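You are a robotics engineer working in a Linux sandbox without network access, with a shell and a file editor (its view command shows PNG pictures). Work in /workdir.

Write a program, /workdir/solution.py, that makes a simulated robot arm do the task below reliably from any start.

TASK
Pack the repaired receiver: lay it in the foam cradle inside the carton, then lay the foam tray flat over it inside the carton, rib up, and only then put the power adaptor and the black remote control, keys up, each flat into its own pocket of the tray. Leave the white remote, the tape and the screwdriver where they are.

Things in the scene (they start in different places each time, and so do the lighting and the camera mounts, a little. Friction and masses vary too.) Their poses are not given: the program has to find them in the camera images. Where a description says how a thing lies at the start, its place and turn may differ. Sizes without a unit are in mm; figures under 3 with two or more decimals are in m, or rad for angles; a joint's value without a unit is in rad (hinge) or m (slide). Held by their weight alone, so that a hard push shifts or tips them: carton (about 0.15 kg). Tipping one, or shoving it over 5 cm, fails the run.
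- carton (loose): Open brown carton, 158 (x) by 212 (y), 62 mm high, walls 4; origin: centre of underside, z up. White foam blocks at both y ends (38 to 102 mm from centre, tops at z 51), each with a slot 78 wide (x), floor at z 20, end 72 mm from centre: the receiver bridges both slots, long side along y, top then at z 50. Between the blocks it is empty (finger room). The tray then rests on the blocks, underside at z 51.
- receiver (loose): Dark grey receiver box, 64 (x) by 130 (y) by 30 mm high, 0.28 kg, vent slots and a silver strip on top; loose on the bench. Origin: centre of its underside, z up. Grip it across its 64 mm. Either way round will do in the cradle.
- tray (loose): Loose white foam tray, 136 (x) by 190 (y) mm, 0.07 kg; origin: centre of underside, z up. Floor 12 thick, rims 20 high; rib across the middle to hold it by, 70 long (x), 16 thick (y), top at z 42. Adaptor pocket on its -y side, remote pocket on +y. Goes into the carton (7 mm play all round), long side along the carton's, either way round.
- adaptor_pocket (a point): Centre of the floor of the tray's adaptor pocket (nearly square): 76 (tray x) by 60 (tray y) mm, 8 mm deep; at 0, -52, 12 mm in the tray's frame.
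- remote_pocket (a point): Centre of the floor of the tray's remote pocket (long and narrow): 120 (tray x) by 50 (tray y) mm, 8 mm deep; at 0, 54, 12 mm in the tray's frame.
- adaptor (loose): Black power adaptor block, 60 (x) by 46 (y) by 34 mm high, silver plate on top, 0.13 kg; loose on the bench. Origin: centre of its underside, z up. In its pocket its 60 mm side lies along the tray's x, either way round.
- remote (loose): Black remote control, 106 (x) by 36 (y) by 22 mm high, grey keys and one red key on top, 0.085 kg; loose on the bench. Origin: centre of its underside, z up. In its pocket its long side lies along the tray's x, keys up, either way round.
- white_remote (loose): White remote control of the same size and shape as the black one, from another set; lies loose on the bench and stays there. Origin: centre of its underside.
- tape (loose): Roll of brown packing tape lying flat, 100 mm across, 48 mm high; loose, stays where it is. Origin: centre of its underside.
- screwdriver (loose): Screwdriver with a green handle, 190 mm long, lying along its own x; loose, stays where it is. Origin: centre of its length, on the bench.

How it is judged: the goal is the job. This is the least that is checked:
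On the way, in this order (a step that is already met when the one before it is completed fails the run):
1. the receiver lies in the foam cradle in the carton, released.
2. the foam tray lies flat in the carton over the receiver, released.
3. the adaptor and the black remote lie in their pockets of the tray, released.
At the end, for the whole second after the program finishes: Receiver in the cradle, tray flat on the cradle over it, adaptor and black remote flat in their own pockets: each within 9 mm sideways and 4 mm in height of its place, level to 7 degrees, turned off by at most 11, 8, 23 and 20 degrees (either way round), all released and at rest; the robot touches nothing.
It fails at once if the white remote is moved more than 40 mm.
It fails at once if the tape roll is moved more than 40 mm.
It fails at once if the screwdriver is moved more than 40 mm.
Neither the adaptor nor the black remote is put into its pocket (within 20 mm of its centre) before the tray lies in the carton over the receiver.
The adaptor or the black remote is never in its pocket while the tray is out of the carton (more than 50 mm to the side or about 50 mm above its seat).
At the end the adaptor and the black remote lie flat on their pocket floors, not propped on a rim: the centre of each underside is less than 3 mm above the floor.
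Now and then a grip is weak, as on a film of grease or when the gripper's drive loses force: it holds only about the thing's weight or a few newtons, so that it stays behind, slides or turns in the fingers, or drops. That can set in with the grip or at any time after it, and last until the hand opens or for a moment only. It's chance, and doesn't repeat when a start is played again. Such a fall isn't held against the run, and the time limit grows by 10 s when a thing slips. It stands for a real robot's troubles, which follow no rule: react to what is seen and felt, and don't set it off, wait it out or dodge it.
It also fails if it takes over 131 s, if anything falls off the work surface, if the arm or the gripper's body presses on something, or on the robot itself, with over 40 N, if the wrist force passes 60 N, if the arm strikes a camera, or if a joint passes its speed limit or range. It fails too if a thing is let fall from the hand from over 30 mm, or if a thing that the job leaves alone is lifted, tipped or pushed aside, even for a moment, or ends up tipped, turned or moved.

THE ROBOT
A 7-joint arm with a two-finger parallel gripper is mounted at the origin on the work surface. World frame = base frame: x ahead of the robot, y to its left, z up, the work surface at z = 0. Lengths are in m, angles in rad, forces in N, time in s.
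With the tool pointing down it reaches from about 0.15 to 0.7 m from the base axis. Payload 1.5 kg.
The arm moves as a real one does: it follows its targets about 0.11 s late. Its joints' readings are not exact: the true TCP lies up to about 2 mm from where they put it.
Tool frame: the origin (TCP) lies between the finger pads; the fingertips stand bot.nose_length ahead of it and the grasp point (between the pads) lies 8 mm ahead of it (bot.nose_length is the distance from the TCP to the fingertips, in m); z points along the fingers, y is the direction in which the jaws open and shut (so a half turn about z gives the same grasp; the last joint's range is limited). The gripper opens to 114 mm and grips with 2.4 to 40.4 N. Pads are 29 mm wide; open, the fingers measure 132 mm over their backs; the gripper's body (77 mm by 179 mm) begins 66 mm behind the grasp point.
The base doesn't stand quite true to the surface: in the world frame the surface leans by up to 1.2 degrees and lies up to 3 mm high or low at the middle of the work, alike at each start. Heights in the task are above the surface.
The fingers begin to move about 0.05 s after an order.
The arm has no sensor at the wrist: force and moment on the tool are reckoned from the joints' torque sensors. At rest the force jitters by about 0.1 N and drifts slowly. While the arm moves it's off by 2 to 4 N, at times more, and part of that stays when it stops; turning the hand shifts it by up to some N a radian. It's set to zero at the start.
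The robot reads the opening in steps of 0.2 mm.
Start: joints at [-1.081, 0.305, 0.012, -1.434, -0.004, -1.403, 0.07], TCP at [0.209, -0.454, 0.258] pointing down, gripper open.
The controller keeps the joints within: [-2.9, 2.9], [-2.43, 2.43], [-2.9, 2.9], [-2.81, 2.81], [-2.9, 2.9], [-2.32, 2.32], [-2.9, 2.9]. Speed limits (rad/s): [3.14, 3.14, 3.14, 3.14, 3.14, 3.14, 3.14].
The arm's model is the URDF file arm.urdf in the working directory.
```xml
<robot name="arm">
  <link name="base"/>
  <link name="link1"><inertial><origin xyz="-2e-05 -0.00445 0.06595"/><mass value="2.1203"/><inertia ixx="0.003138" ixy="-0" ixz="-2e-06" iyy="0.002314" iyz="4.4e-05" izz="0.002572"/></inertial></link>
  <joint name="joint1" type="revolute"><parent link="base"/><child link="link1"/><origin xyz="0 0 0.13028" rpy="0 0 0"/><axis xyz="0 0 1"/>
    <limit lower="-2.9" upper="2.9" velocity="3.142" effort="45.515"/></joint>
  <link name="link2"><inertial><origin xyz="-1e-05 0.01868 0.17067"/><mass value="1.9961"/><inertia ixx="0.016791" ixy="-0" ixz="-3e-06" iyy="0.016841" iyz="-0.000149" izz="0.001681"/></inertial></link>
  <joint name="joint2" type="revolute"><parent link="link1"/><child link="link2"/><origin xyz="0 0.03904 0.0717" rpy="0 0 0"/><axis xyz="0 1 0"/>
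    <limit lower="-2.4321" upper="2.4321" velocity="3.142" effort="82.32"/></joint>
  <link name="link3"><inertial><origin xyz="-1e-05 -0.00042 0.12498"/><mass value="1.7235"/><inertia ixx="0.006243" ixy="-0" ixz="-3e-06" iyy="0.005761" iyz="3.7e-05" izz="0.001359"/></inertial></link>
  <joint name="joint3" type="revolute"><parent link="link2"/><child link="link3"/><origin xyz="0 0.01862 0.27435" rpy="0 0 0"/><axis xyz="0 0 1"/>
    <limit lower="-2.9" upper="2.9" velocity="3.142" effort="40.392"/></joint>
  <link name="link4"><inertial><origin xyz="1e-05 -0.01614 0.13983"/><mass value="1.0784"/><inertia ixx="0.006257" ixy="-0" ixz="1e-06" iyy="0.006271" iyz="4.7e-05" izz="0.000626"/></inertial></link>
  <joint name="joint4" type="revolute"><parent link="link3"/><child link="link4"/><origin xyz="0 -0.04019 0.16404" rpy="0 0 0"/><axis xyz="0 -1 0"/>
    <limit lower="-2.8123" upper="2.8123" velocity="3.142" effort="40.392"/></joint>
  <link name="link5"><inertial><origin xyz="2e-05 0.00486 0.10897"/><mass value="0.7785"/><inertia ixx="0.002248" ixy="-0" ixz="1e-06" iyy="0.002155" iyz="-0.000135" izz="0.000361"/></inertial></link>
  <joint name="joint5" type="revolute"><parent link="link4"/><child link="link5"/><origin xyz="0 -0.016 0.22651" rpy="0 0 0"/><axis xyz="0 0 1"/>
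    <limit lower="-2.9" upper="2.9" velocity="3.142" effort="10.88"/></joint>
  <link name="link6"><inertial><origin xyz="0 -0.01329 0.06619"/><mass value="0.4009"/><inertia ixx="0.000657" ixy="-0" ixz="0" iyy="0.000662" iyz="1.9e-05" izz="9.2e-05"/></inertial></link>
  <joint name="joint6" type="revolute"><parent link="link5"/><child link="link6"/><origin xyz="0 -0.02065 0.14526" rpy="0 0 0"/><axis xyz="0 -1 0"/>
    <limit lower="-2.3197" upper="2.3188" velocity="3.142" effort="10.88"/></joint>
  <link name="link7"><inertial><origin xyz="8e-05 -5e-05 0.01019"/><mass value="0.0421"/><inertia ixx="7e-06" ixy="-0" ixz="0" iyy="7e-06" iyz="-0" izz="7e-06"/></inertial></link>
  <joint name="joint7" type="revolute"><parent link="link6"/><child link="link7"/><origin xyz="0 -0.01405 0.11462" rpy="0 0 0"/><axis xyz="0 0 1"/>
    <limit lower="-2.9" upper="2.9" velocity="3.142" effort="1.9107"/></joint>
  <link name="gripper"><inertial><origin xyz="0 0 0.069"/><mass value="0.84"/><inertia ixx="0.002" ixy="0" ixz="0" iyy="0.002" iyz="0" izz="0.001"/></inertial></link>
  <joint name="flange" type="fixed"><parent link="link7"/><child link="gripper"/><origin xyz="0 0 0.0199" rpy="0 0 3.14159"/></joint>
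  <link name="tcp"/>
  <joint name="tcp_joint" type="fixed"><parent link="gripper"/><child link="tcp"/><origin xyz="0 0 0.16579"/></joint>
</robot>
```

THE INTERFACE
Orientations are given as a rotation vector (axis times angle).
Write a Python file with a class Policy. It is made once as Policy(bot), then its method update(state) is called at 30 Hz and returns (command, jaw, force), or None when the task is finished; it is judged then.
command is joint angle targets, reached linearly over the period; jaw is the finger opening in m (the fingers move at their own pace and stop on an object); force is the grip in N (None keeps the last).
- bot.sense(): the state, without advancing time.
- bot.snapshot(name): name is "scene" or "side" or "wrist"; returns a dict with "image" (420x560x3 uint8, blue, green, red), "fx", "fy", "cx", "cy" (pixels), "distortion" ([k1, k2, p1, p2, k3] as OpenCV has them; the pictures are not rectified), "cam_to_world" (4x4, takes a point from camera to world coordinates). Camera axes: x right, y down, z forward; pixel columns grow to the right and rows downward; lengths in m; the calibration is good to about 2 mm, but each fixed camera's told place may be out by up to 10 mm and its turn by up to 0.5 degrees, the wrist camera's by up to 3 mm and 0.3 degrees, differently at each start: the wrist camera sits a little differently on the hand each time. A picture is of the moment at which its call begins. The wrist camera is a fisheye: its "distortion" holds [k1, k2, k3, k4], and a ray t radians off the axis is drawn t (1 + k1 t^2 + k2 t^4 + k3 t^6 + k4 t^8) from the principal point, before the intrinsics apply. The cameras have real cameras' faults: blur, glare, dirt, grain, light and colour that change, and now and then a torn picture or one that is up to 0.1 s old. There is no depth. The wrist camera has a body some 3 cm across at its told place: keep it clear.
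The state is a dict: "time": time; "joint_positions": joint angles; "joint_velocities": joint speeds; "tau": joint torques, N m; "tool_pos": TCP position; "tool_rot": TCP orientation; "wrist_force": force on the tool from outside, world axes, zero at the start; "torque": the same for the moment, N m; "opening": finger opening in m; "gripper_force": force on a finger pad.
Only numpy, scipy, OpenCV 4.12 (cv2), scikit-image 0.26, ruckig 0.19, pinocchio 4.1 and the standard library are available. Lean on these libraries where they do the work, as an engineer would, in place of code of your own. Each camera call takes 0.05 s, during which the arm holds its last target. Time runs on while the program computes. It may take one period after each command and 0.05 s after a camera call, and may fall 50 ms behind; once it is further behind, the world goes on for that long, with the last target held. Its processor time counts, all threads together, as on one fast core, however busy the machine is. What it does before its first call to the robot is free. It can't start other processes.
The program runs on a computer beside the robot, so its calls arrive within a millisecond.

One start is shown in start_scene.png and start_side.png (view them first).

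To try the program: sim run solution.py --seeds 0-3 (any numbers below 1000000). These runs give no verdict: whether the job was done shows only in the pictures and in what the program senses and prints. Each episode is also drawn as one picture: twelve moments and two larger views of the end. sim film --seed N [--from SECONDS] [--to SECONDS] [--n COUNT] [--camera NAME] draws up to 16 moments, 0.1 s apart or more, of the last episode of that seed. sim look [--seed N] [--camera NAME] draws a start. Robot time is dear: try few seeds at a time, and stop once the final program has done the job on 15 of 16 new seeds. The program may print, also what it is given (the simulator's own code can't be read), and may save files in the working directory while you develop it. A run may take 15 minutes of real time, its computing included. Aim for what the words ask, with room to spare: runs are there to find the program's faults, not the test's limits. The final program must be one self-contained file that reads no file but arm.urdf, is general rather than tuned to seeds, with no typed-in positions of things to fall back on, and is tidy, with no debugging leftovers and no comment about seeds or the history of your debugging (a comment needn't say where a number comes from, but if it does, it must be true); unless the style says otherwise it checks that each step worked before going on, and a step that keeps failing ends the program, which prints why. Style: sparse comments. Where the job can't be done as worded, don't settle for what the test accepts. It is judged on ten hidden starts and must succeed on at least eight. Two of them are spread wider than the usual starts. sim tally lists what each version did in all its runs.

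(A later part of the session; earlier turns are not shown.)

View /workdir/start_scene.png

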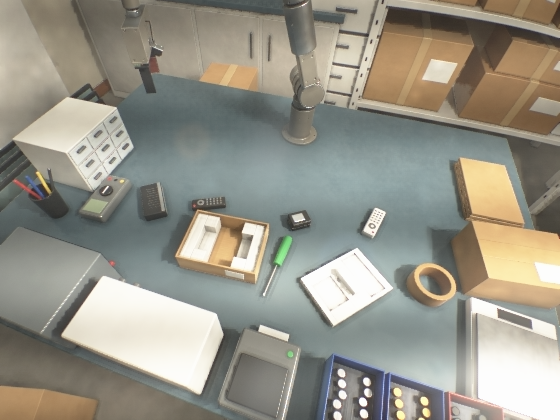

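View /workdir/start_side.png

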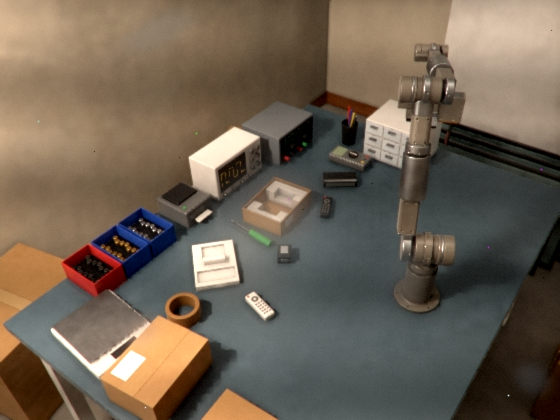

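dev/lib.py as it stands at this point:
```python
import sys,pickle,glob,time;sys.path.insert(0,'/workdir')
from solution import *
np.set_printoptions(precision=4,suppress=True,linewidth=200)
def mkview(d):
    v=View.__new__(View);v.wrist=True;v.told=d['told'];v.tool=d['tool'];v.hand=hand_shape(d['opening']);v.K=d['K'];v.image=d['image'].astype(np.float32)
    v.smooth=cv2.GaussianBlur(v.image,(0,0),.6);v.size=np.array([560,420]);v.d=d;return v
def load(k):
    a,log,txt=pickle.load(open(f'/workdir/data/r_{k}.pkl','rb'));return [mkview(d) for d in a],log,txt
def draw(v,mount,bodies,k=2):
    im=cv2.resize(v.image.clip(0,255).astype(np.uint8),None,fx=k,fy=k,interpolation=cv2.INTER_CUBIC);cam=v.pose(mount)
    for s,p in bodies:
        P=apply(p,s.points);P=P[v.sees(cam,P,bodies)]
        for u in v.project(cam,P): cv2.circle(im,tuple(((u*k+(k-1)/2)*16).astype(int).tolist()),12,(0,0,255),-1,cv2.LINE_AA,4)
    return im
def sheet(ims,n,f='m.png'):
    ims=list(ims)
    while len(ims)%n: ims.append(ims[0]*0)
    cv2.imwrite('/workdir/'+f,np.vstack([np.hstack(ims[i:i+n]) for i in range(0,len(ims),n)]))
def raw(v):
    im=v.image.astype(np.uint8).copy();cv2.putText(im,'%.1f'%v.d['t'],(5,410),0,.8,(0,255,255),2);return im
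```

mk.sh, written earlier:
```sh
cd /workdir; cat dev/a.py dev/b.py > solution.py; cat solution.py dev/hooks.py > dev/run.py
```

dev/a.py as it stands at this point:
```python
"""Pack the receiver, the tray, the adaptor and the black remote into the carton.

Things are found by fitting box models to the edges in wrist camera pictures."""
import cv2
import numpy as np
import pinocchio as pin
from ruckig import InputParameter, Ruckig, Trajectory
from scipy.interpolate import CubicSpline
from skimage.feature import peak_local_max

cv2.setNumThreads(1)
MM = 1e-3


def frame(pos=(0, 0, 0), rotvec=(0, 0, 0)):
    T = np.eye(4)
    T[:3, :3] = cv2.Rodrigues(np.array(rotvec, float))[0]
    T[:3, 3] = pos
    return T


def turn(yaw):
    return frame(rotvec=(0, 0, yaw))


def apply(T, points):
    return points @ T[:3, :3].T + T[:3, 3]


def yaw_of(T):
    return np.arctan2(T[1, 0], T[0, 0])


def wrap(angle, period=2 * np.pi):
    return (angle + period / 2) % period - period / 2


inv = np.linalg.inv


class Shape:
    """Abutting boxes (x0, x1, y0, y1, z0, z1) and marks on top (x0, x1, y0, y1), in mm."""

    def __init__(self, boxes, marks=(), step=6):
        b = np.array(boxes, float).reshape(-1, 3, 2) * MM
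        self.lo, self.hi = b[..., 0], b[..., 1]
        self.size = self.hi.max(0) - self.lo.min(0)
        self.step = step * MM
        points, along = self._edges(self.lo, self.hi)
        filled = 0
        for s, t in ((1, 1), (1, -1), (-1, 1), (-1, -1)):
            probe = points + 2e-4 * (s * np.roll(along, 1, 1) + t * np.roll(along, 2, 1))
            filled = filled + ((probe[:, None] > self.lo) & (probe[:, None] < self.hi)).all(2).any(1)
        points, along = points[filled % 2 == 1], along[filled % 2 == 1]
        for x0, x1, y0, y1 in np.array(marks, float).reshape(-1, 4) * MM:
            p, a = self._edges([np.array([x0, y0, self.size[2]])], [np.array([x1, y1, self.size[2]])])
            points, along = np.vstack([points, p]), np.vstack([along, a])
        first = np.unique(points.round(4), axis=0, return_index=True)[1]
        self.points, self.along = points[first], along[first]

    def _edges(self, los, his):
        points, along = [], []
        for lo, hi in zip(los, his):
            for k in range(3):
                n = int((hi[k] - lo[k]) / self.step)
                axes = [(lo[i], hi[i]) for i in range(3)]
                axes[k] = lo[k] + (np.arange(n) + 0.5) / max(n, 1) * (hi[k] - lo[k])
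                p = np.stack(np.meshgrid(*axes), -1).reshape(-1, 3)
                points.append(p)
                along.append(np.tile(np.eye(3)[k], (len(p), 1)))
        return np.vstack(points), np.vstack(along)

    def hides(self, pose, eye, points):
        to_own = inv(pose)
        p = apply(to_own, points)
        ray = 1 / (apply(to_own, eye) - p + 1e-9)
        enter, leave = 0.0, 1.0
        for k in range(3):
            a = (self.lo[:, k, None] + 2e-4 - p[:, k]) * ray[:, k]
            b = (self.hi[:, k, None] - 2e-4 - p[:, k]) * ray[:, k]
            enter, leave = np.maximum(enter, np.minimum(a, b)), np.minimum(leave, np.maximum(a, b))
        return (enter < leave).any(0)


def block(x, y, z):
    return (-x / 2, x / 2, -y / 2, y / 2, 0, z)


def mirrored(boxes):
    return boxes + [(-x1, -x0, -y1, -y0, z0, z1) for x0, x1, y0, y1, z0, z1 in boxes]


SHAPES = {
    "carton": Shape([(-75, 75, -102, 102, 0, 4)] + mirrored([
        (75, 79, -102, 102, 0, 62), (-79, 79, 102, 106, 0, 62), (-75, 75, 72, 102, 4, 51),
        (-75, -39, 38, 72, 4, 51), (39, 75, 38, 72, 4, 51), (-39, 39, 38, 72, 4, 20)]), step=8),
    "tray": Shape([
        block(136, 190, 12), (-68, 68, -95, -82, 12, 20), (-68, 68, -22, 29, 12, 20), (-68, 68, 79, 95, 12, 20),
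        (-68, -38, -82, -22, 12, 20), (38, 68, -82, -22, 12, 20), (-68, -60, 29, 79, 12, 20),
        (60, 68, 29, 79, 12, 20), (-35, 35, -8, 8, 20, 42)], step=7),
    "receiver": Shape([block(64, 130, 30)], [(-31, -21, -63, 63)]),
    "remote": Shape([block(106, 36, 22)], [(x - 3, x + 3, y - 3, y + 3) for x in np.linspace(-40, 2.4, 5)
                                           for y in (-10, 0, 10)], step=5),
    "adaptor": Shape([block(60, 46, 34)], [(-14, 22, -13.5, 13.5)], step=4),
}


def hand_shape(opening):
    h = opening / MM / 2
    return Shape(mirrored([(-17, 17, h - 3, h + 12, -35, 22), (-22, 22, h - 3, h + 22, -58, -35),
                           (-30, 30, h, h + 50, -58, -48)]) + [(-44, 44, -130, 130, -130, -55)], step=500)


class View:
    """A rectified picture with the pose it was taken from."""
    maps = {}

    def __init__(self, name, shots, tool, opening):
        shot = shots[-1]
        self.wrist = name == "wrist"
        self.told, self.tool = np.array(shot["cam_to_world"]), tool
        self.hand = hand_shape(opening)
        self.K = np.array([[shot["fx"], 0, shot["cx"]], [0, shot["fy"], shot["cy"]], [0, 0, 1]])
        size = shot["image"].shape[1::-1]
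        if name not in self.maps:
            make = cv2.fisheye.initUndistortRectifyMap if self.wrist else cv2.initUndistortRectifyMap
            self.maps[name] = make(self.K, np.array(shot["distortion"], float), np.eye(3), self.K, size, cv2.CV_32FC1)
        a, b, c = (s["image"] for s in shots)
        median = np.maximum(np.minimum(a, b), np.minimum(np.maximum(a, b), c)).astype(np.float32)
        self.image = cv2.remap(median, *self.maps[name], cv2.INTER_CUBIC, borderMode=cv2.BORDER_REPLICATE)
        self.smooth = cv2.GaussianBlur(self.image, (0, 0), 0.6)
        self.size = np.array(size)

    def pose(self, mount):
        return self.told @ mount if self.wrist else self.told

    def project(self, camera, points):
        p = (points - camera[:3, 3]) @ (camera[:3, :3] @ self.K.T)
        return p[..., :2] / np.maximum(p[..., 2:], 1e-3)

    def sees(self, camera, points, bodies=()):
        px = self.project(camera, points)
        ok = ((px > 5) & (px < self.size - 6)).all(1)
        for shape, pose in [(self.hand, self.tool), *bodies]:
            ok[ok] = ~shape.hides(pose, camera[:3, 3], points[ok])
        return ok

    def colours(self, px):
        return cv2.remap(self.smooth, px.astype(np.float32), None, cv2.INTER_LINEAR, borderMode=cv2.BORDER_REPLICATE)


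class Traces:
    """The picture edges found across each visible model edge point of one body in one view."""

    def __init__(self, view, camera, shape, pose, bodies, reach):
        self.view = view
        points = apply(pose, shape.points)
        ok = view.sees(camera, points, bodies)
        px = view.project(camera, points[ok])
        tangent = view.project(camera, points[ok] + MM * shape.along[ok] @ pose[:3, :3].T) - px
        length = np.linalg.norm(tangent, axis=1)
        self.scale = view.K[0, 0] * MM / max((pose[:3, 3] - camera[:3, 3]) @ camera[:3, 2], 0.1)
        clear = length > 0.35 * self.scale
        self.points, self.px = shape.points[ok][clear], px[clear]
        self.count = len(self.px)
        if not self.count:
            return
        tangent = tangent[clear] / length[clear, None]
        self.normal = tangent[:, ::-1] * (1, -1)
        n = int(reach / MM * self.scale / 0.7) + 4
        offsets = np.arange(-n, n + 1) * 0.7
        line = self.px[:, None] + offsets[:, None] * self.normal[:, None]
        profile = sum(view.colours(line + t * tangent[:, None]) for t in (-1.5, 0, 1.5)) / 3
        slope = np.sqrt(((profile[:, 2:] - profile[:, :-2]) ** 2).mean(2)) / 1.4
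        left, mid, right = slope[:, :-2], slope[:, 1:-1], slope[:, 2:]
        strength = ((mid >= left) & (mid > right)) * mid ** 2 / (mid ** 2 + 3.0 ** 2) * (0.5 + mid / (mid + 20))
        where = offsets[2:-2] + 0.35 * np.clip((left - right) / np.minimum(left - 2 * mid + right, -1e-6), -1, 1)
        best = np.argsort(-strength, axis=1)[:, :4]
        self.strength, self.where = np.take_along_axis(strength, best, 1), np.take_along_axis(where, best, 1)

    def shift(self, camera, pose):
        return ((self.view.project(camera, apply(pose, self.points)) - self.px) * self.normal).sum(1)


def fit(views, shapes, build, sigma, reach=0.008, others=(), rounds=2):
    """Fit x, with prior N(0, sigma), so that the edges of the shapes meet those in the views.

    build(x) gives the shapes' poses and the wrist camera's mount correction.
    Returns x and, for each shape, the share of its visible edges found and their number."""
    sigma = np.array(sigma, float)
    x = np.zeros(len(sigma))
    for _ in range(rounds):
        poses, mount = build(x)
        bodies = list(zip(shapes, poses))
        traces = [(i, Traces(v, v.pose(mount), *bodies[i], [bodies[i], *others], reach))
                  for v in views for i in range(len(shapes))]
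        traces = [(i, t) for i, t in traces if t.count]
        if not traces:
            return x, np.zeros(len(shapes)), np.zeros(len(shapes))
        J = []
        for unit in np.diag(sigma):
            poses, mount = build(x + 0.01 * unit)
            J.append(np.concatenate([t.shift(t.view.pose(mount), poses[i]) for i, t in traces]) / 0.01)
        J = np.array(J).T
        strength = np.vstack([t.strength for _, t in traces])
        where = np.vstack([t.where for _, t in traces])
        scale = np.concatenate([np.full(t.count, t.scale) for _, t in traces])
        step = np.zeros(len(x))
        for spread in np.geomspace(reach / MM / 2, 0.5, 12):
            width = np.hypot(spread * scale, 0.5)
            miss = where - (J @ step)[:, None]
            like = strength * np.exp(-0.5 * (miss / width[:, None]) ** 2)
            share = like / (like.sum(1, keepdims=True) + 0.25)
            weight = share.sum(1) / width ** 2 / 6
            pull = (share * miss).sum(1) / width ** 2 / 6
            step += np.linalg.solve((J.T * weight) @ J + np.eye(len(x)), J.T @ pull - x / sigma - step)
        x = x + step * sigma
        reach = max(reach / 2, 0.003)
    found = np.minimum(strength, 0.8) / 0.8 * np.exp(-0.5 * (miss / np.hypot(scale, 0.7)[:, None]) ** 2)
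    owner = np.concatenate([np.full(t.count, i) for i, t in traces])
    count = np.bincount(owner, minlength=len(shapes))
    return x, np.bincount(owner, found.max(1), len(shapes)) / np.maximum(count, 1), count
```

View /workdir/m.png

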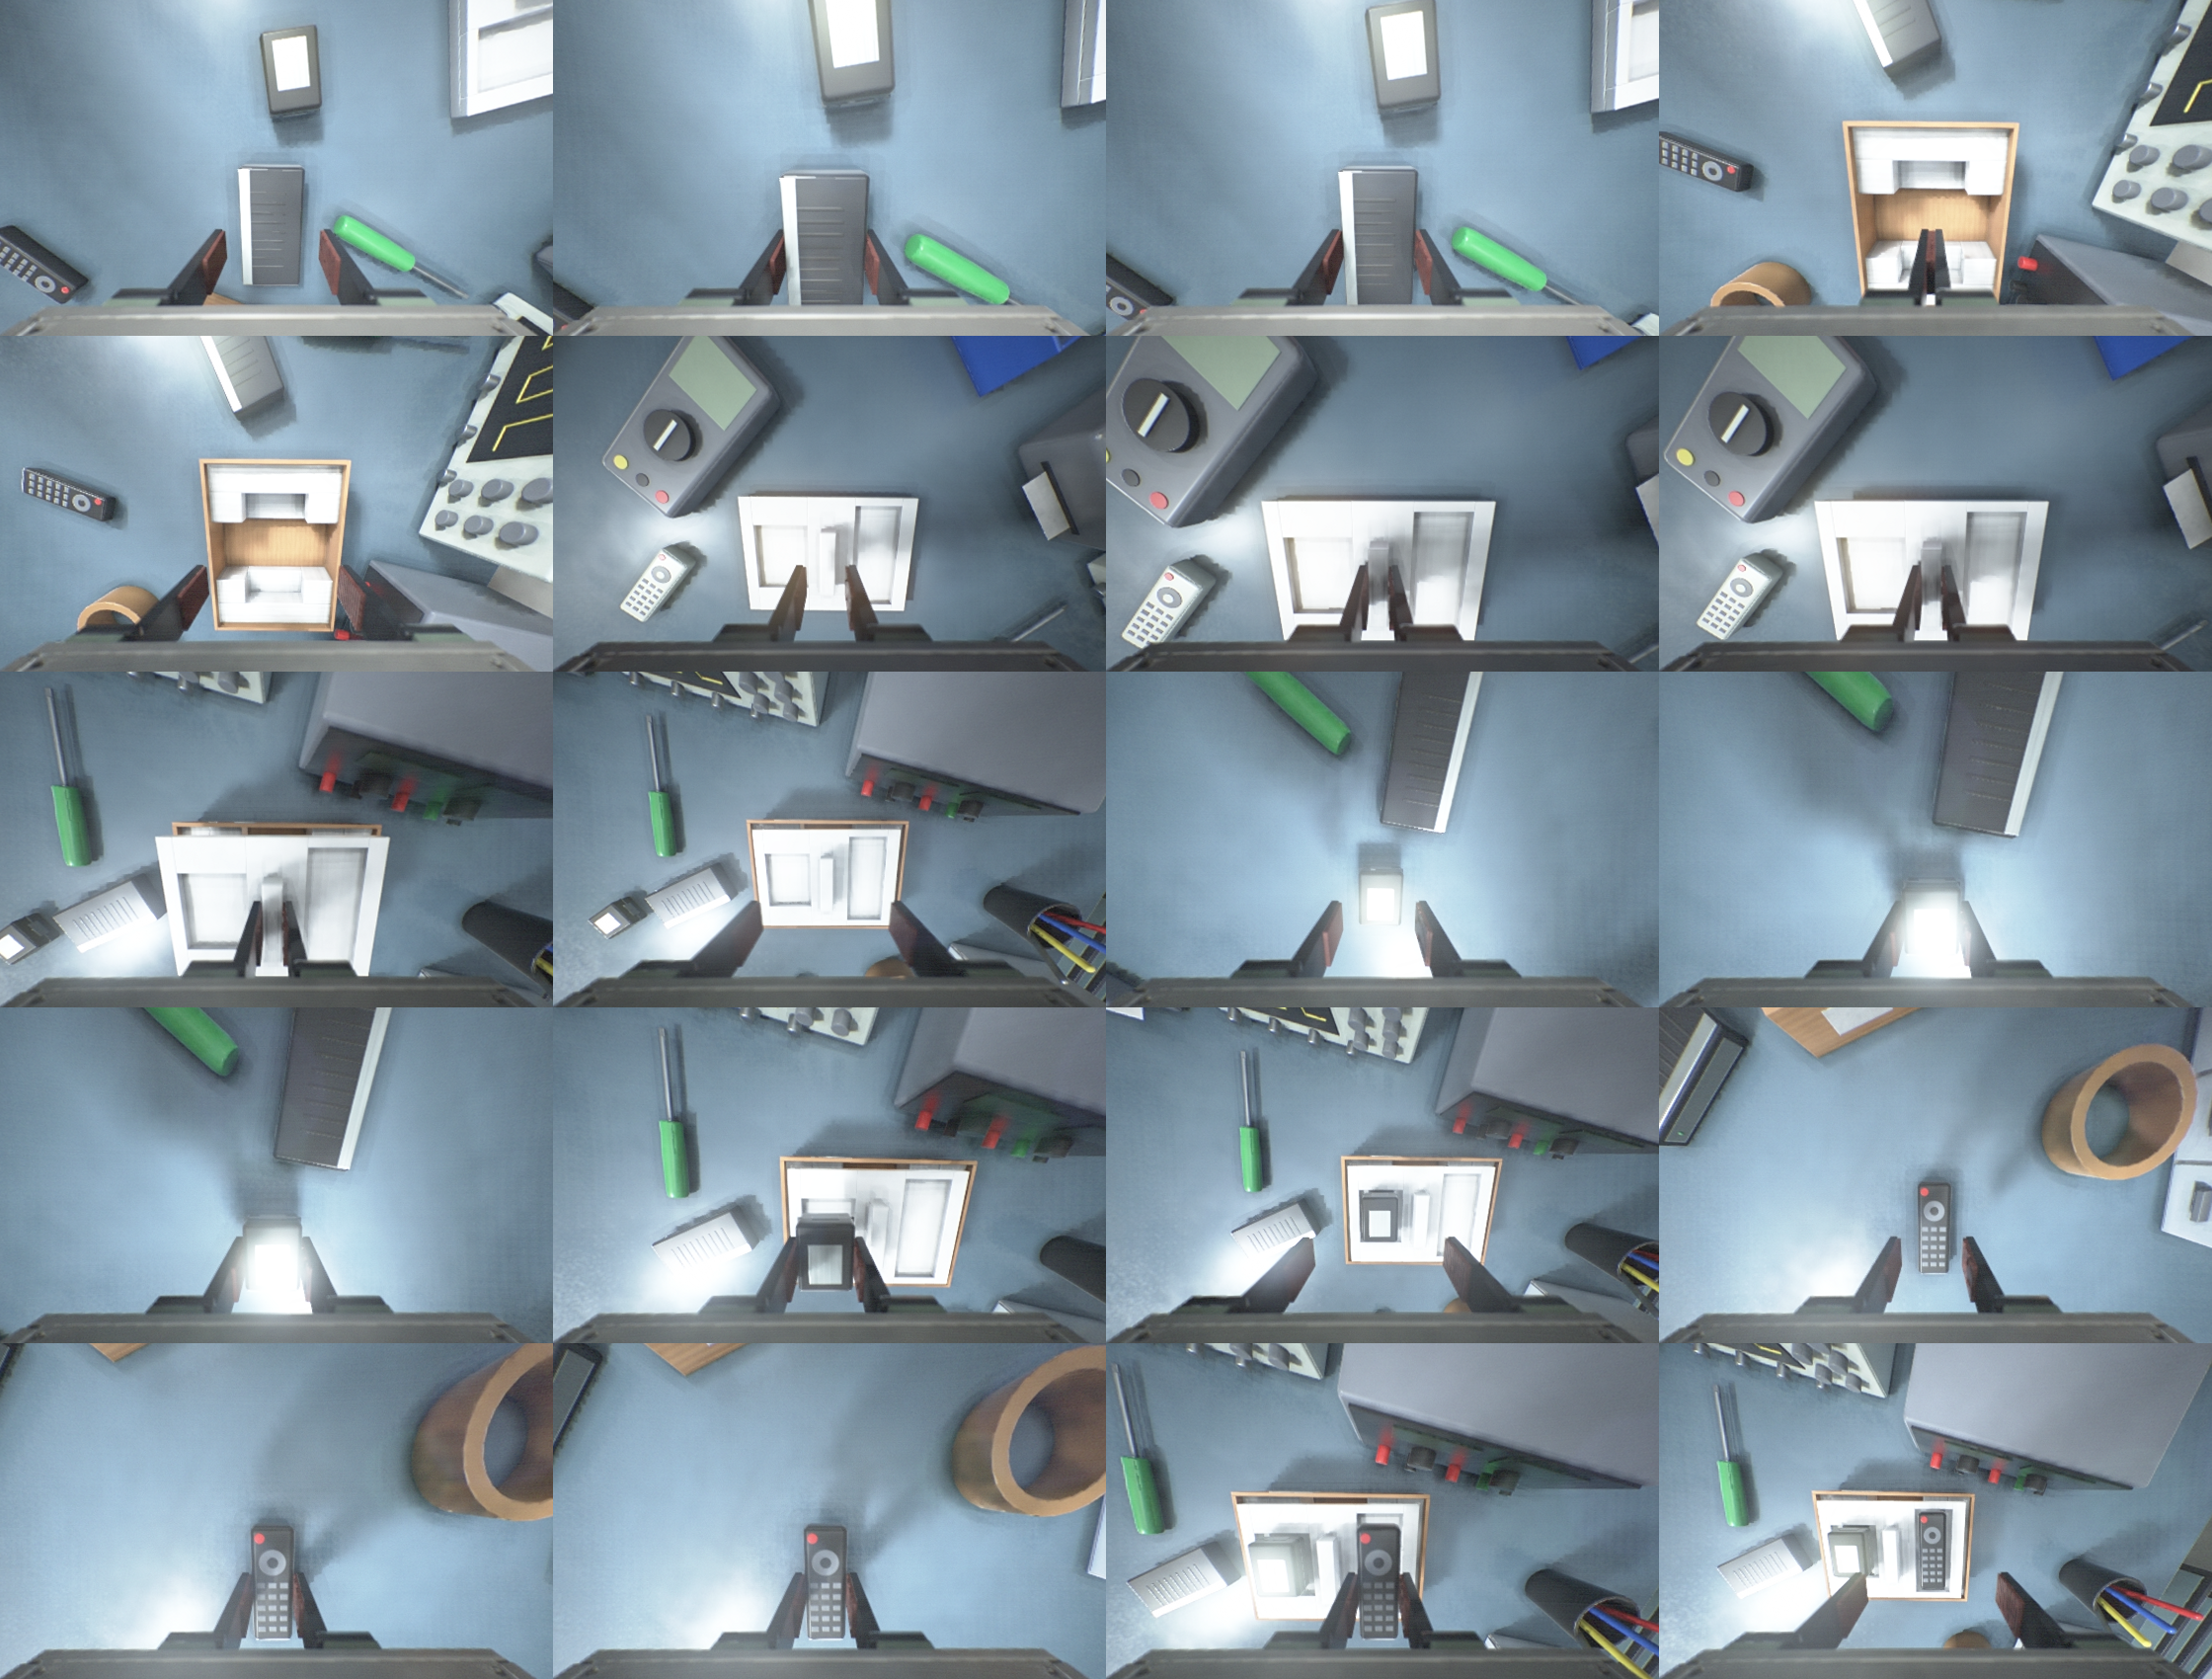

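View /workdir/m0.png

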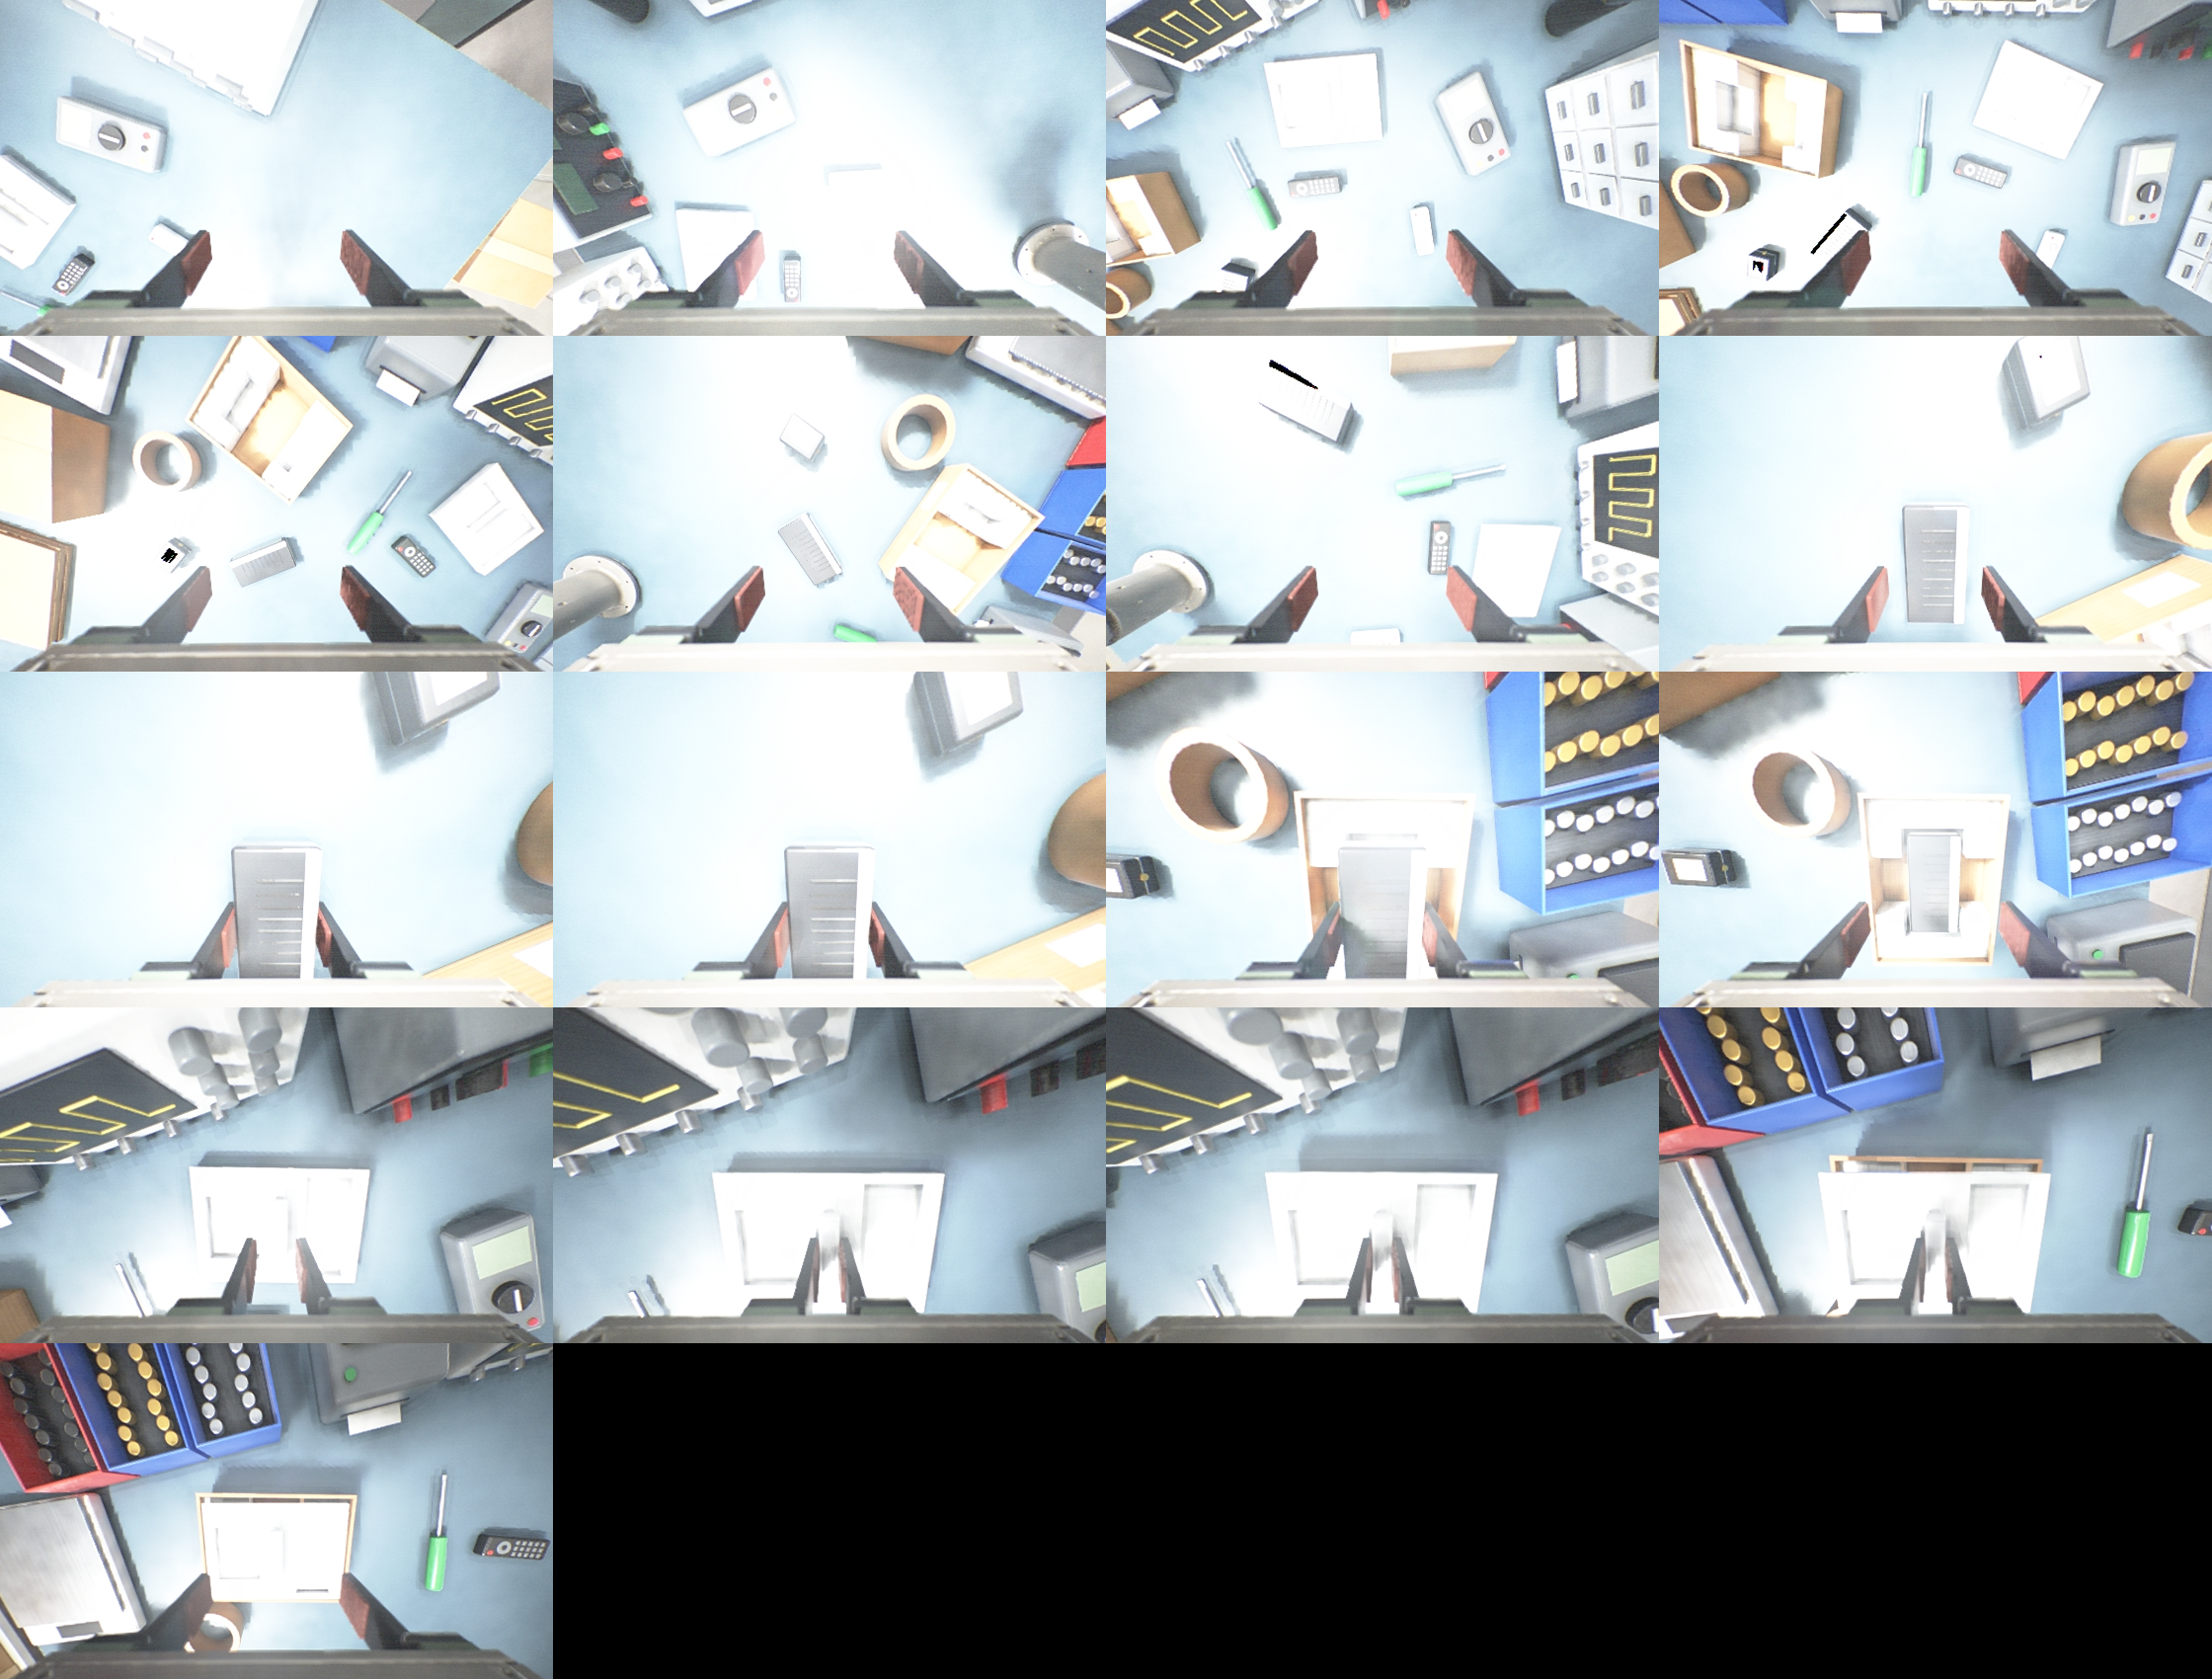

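```bash
cd /workdir; cat solution.py > dev/surv.py; cat >> dev/surv.py <<'E'
import pickle as _pk
_P=Policy
class Policy(_P):
    def run(s):
        out=[]
        def fixed():
            for n in('scene','side'):
                out.append((n,[s.bot.snapshot(n) for _ in range(3)],s.tool(),s.state['opening']))
        def wrist():
            yield from s.settle()
            out.append(('wrist',[s.bot.snapshot('wrist') for _ in range(3)],s.tool(),s.state['opening']))
        fixed()
        yield from wrist()
        for p in SURVEY:
            yield from s.move(hand_pose(*p));yield from wrist()
        k=int(out[0][1][0]['cam_to_world'][0,3]*1e6);_pk.dump(out,open(f'data/s_{k}.pkl','wb'));print(k)
E
time sim run dev/surv.py --seeds 0-13 | grep -v -e peaks -e printed -e drawn | paste - -
```

```bash
cd /workdir/dev; python3 -c "
from lib import *
V,log,_=load(931658);V0,_,_=load(926867)
def z(v,n):
    p=v.d['poses'][n];s=SHAPES[n]
    return cv2.resize(v.image[130:320,200:360].astype(np.uint8),None,fx=3.3,fy=3.3,interpolation=cv2.INTER_CUBIC)
sheet([z(V[8],'receiver'),z(V0[8],'receiver'),z(V[20],'adaptor'),z(V[23],'remote'),z(V[25],'remote'),z(V[21],'adaptor')],3)
"
```

View /workdir/m.png

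```text
seed 0: ran (11.48 s)	    926867
seed 1: ran (11.48 s)	    931658
seed 2: ran (11.48 s)	    945008
seed 3: ran (11.48 s)	    945524
seed 4: ran (11.48 s)	    942648
seed 5: ran (11.48 s)	    935207
seed 6: ran (11.48 s)	    929522
seed 7: ran (11.48 s)	    920309
seed 8: ran (11.48 s)	    962740
seed 9: ran (11.48 s)	    932150
seed 10: ran (11.48 s)	    930078
seed 11: ran (11.48 s)	    920988
seed 12: ran (11.48 s)	    932694
seed 13: ran (11.48 s)	    949198
14 run	

real	3m10.170s
user	0m0.069s
sys	0m0.023s
```

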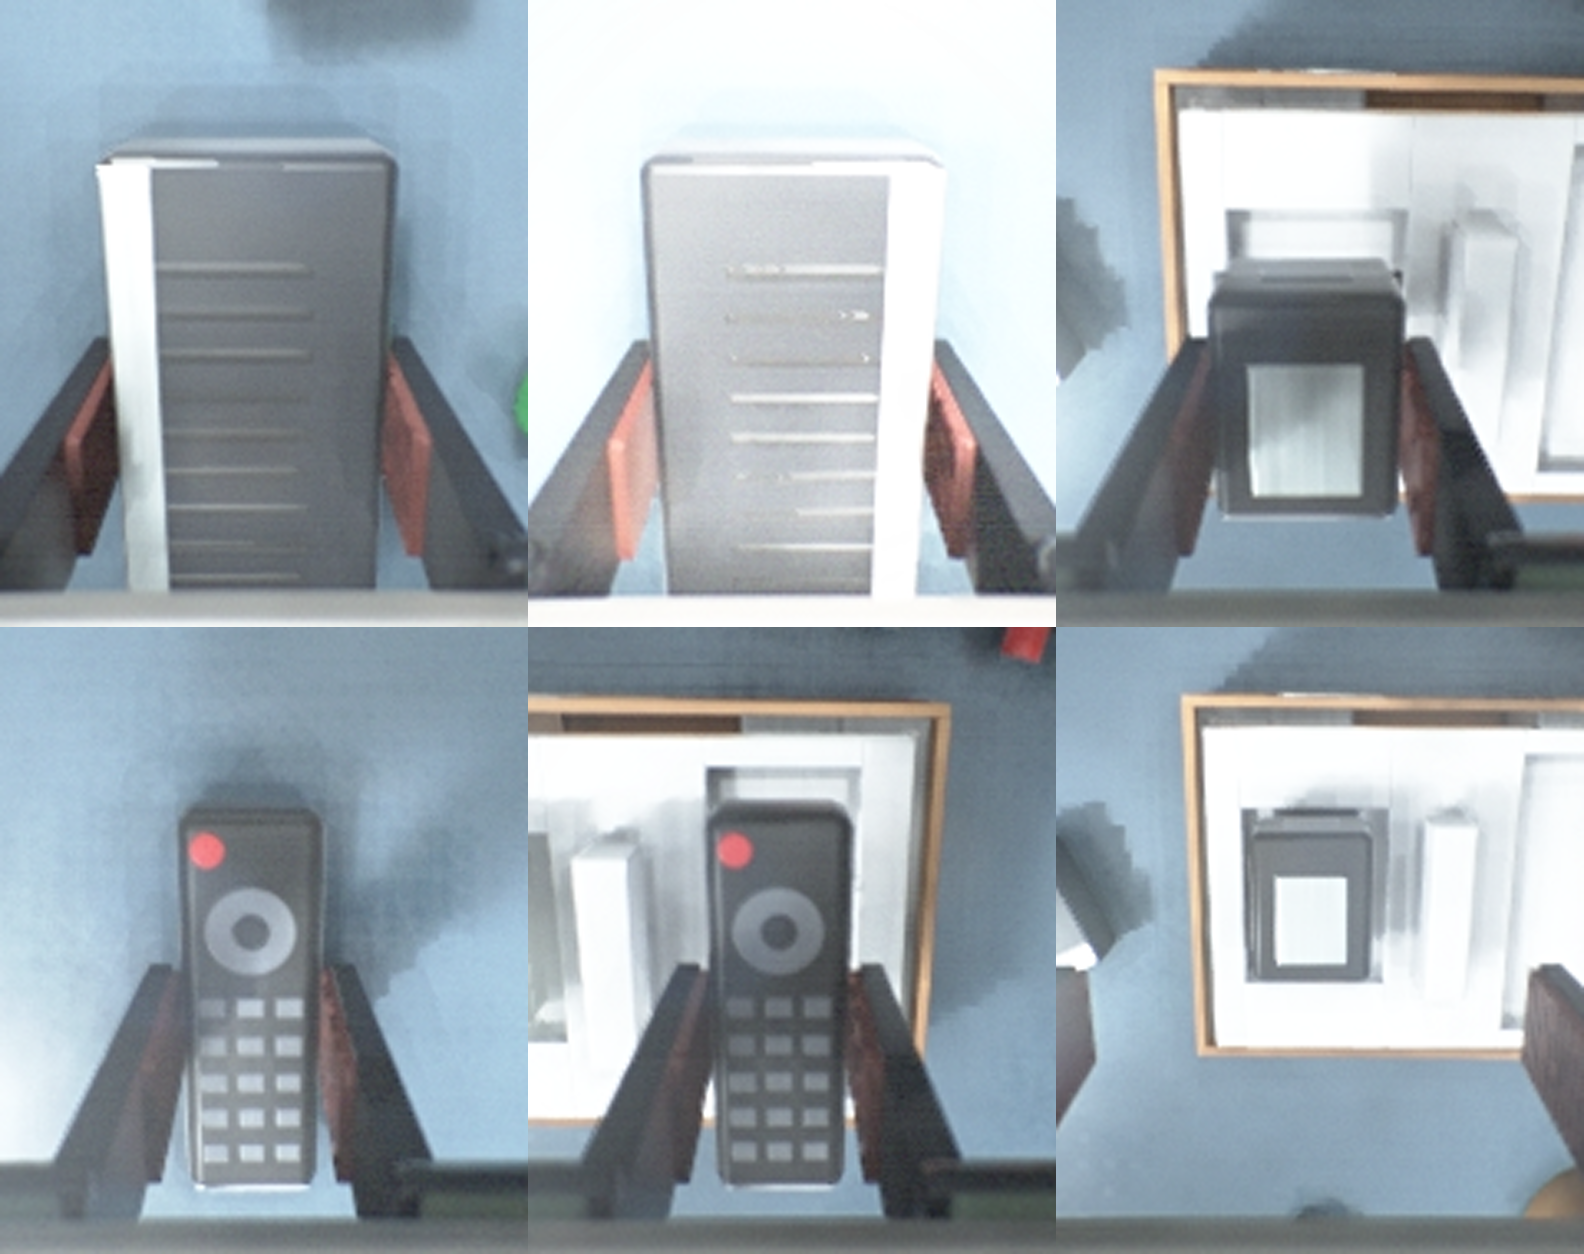

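```bash
cd /workdir; python3 - <<'E'
s=open('dev/a.py').read()
a=s.index('class Shape:');b=s.index('    def _edges')
s=s[:a]+'''class Shape:
    """Abutting boxes (x0, x1, y0, y1, z0, z1) with rounded edges and outlines drawn on top, in mm."""

    def __init__(self, boxes, marks=(), radius=0.0, step=6):
        b = np.array(boxes, float).reshape(-1, 3, 2) * MM
        self.lo, self.hi = b[..., 0], b[..., 1]
        self.size = self.hi.max(0) - self.lo.min(0)
        self.centre = np.array([0, 0, self.size[2] / 2])
        self.radius, self.step = radius * MM, step * MM
        points, along = self._edges()
        filled = 0
        for s, t in ((1, 1), (1, -1), (-1, 1), (-1, -1)):
            probe = points + 2e-4 * (s * np.roll(along, 1, 1) + t * np.roll(along, 2, 1))
            filled = filled + ((probe[:, None] > self.lo) & (probe[:, None] < self.hi)).all(2).any(1)
        points, along = points[filled % 2 == 1], along[filled % 2 == 1]
        first = np.unique(points.round(4), axis=0, return_index=True)[1]
        points, along = points[first], along[first]
        self.outward = np.sign(points - self.centre) * (1 - along) / np.sqrt(2)
        for mark in marks:
            corners = np.column_stack([mark * MM, np.full(len(mark), self.size[2])])
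            for a, b in zip(corners, np.roll(corners, 1, 0)):
                n = max(int(np.linalg.norm(b - a) / self.step), 1)
                points = np.vstack([points, a + (np.arange(n)[:, None] + 0.5) / n * (b - a)])
                along = np.vstack([along, np.tile((b - a) / np.linalg.norm(b - a), (n, 1))])
        self.points, self.along = points, along

    def contour(self, eye):
        """The edge points, moved to where the rounding shows them from the eye."""
        points, n = self.points.copy(), len(self.outward)
        if self.radius:
            graze = np.cross(self.along[:n], eye - points[:n])
            graze /= np.linalg.norm(graze, axis=1, keepdims=True)
            facing = (graze * self.outward).sum(1, keepdims=True)
            normal = np.where(np.abs(facing) > 0.65, graze * np.sign(facing), self.outward)
            points[:n] += self.radius * (normal - np.sqrt(2) * self.outward)
        return points

'''+s[b:]
s=s.replace('def _edges(self, los, his):','def _edges(self):').replace('zip(los, his)','zip(self.lo, self.hi)')
s=s.replace('''def mirrored(''','''def rectangle(x, y, width, height):
    return np.array([(1, 1), (-1, 1), (-1, -1), (1, -1)]) * (width / 2, height / 2) + (x, y)


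def circle(x, y, radius):
    angles = np.linspace(0, 2 * np.pi, 4 + int(radius), endpoint=False)
    return radius * np.column_stack([np.cos(angles), np.sin(angles)]) + (x, y)


def mirrored(''')
a=s.index('    "receiver": Shape');b=s.index('def hand_shape')
s=s[:a]+'''    "receiver": Shape([block(64, 130, 30)], [rectangle(-26, 0, 10, 126)], radius=2.5),
    "remote": Shape([block(106, 36, 22)],
                    [rectangle(x, y, 5.5, 7) for x in np.linspace(-40, 2.4, 5) for y in (-10, 0, 10)]
                    + [circle(22.5, 0, 11.3), circle(22.5, 0, 4.8), circle(42.5, 9.5, 4.5)], radius=3, step=5),
    "adaptor": Shape([block(60, 46, 34)], [rectangle(4, 0, 36, 27)], radius=3, step=4),
}


'''+s[b:]
s=s.replace('''        points = apply(pose, shape.points)
        ok = view.sees(camera, points, bodies)
        px = view.project(camera, points[ok])
        tangent = view.project(camera, points[ok] + MM * shape.along[ok] @ pose[:3, :3].T) - px
''','''        ok = view.sees(camera, apply(pose, shape.points), bodies)
        points = shape.contour(apply(inv(pose), camera[:3, 3]))[ok]
        px = view.project(camera, apply(pose, points))
        tangent = view.project(camera, apply(pose, points + MM * shape.along[ok])) - px
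''').replace("self.points, self.px = shape.points[ok][clear], px[clear]","self.points, self.px = points[clear], px[clear]")
a=s.index('        profile = sum(');b=s.index('        where = offsets')
s=s[:a]+'''        before, on, after = (view.colours(line + t * tangent[:, None]) for t in (-1.2, 0, 1.2))
        profile = (before + on + after) / 3
        slope = magnitude(profile[:, 2:] - profile[:, :-2]) / 1.4
        askew = magnitude(after - before)[:, 2:-2] / 2.4
        left, mid, right = slope[:, :-2], slope[:, 1:-1], slope[:, 2:]
        strength = mid ** 2 / (mid ** 2 + 4 * askew ** 2 + 2.5 ** 2) * (0.5 + mid / (mid + 20))
        strength *= (mid >= left) & (mid > right)
'''+s[b:]
s=s.replace('''class Traces:''','''def magnitude(colours):
    return np.sqrt(np.einsum("ijk,ijk->ij", colours, colours) / 3)


class Traces:''')
open('dev/a.py','w').write(s)
E
sh dev/mk.sh; cd dev; cat > t3.py <<'E'
from lib import *
# in-hand fits and ortho views of the marks
orth=[]
for k,items in ((931658,dict(receiver=[7,8,9],tray=[12,13,14,15],adaptor=[17,18,19,20,21],remote=[22,23,24,25,26])),(926867,dict(receiver=[7,8,9,10,11],tray=[12,13,14,15]))):
    V,_,_=load(k)
    for n,ids in items.items():
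        s=SHAPES[n];ref=V[ids[1]];base=inv(ref.tool)@ref.d['poses'][n];m=ref.d['mount']
        for i in ids[1:4]:
            v=V[i];b=lambda x:([v.tool@frame(x[:3],x[3:])@base],m)
            x,q,_=fit([v],[s],b,(0.004, 0.002, 0.005, 0.01, 0.1, 0.02))
            print(k,n,i,(x[:3]*1e3).round(1),np.degrees(x[3:]).round(1),q.round(2))
            if n!='tray' and i!=ids[2]:
                p=b(x)[0][0];X,Y=np.meshgrid(np.arange(-70,70,.28),np.arange(70,-70,-.28))
                o=v.colours(v.project(v.pose(m),apply(p,np.dstack([X*MM,Y*MM,X*0+s.size[2]])))).clip(0,255).astype(np.uint8)
                for P in s.points[s.points[:,2]>s.size[2]-1e-4]: cv2.circle(o,(round((P[0]/MM+70)/.28),round((70-P[1]/MM)/.28)),2,(0,0,255),-1)
                orth.append(o)
sheet(orth,4)
E
python3 t3.py
```

View /workdir/m.png

```text
931658 receiver 8 [-1.2 -0.8 -1.4] [ 0.  -5.8 -0.3] [0.89]
931658 receiver 9 [1.7 1.4 6.4] [-0.  -5.7 -0.1] [0.83]
931658 tray 13 [ 1.3 -0.5 -1.8] [-0.2 -3.3 -0.6] [0.84]
931658 tray 14 [ 1.3 -0.6 -1.6] [-0.2 -3.4 -0.6] [0.83]
931658 tray 15 [ 0.3 -0.8 -0.1] [-0.1 -0.  -0.6] [0.78]
931658 adaptor 18 [ 1.1  1.1 -0.7] [ 0.1 -0.7 -0. ] [0.55]
931658 adaptor 19 [ 0.5 -0.5  0.8] [-0.  -0.  -0.3] [0.68]
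931658 adaptor 20 [ 0.3 -0.5  3. ] [ 0.   3.4 -0.2] [0.61]
931658 remote 23 [ 3.3 -0.8  3.8] [ 0.  -7.1 -0.4] [0.81]
931658 remote 24 [ 3.  -0.8  4.3] [ 0.  -6.2 -0.3] [0.82]
931658 remote 25 [ 3.2 -0.5  3.5] [-0.  -3.2 -0.2] [0.78]
926867 receiver 8 [-2.6 -0.1 -2.9] [-0.  -3.6 -0.4] [0.78]
926867 receiver 9 [-3.2 -0.3 -1.9] [-0.  -2.2 -0.5] [0.74]
926867 receiver 10 [-2.1 -0.  -3.8] [-0.  -6.9 -0.3] [0.73]
926867 tray 13 [ 1.7 -0.8 -1.7] [ 0.1 -3.4 -0.6] [0.69]
926867 tray 14 [ 1.7 -1.  -1.6] [ 0.1 -3.5 -0.4] [0.66]
926867 tray 15 [ 1.9 -0.7 -1.8] [ 0.1 -3.1 -0.9] [0.65]
```

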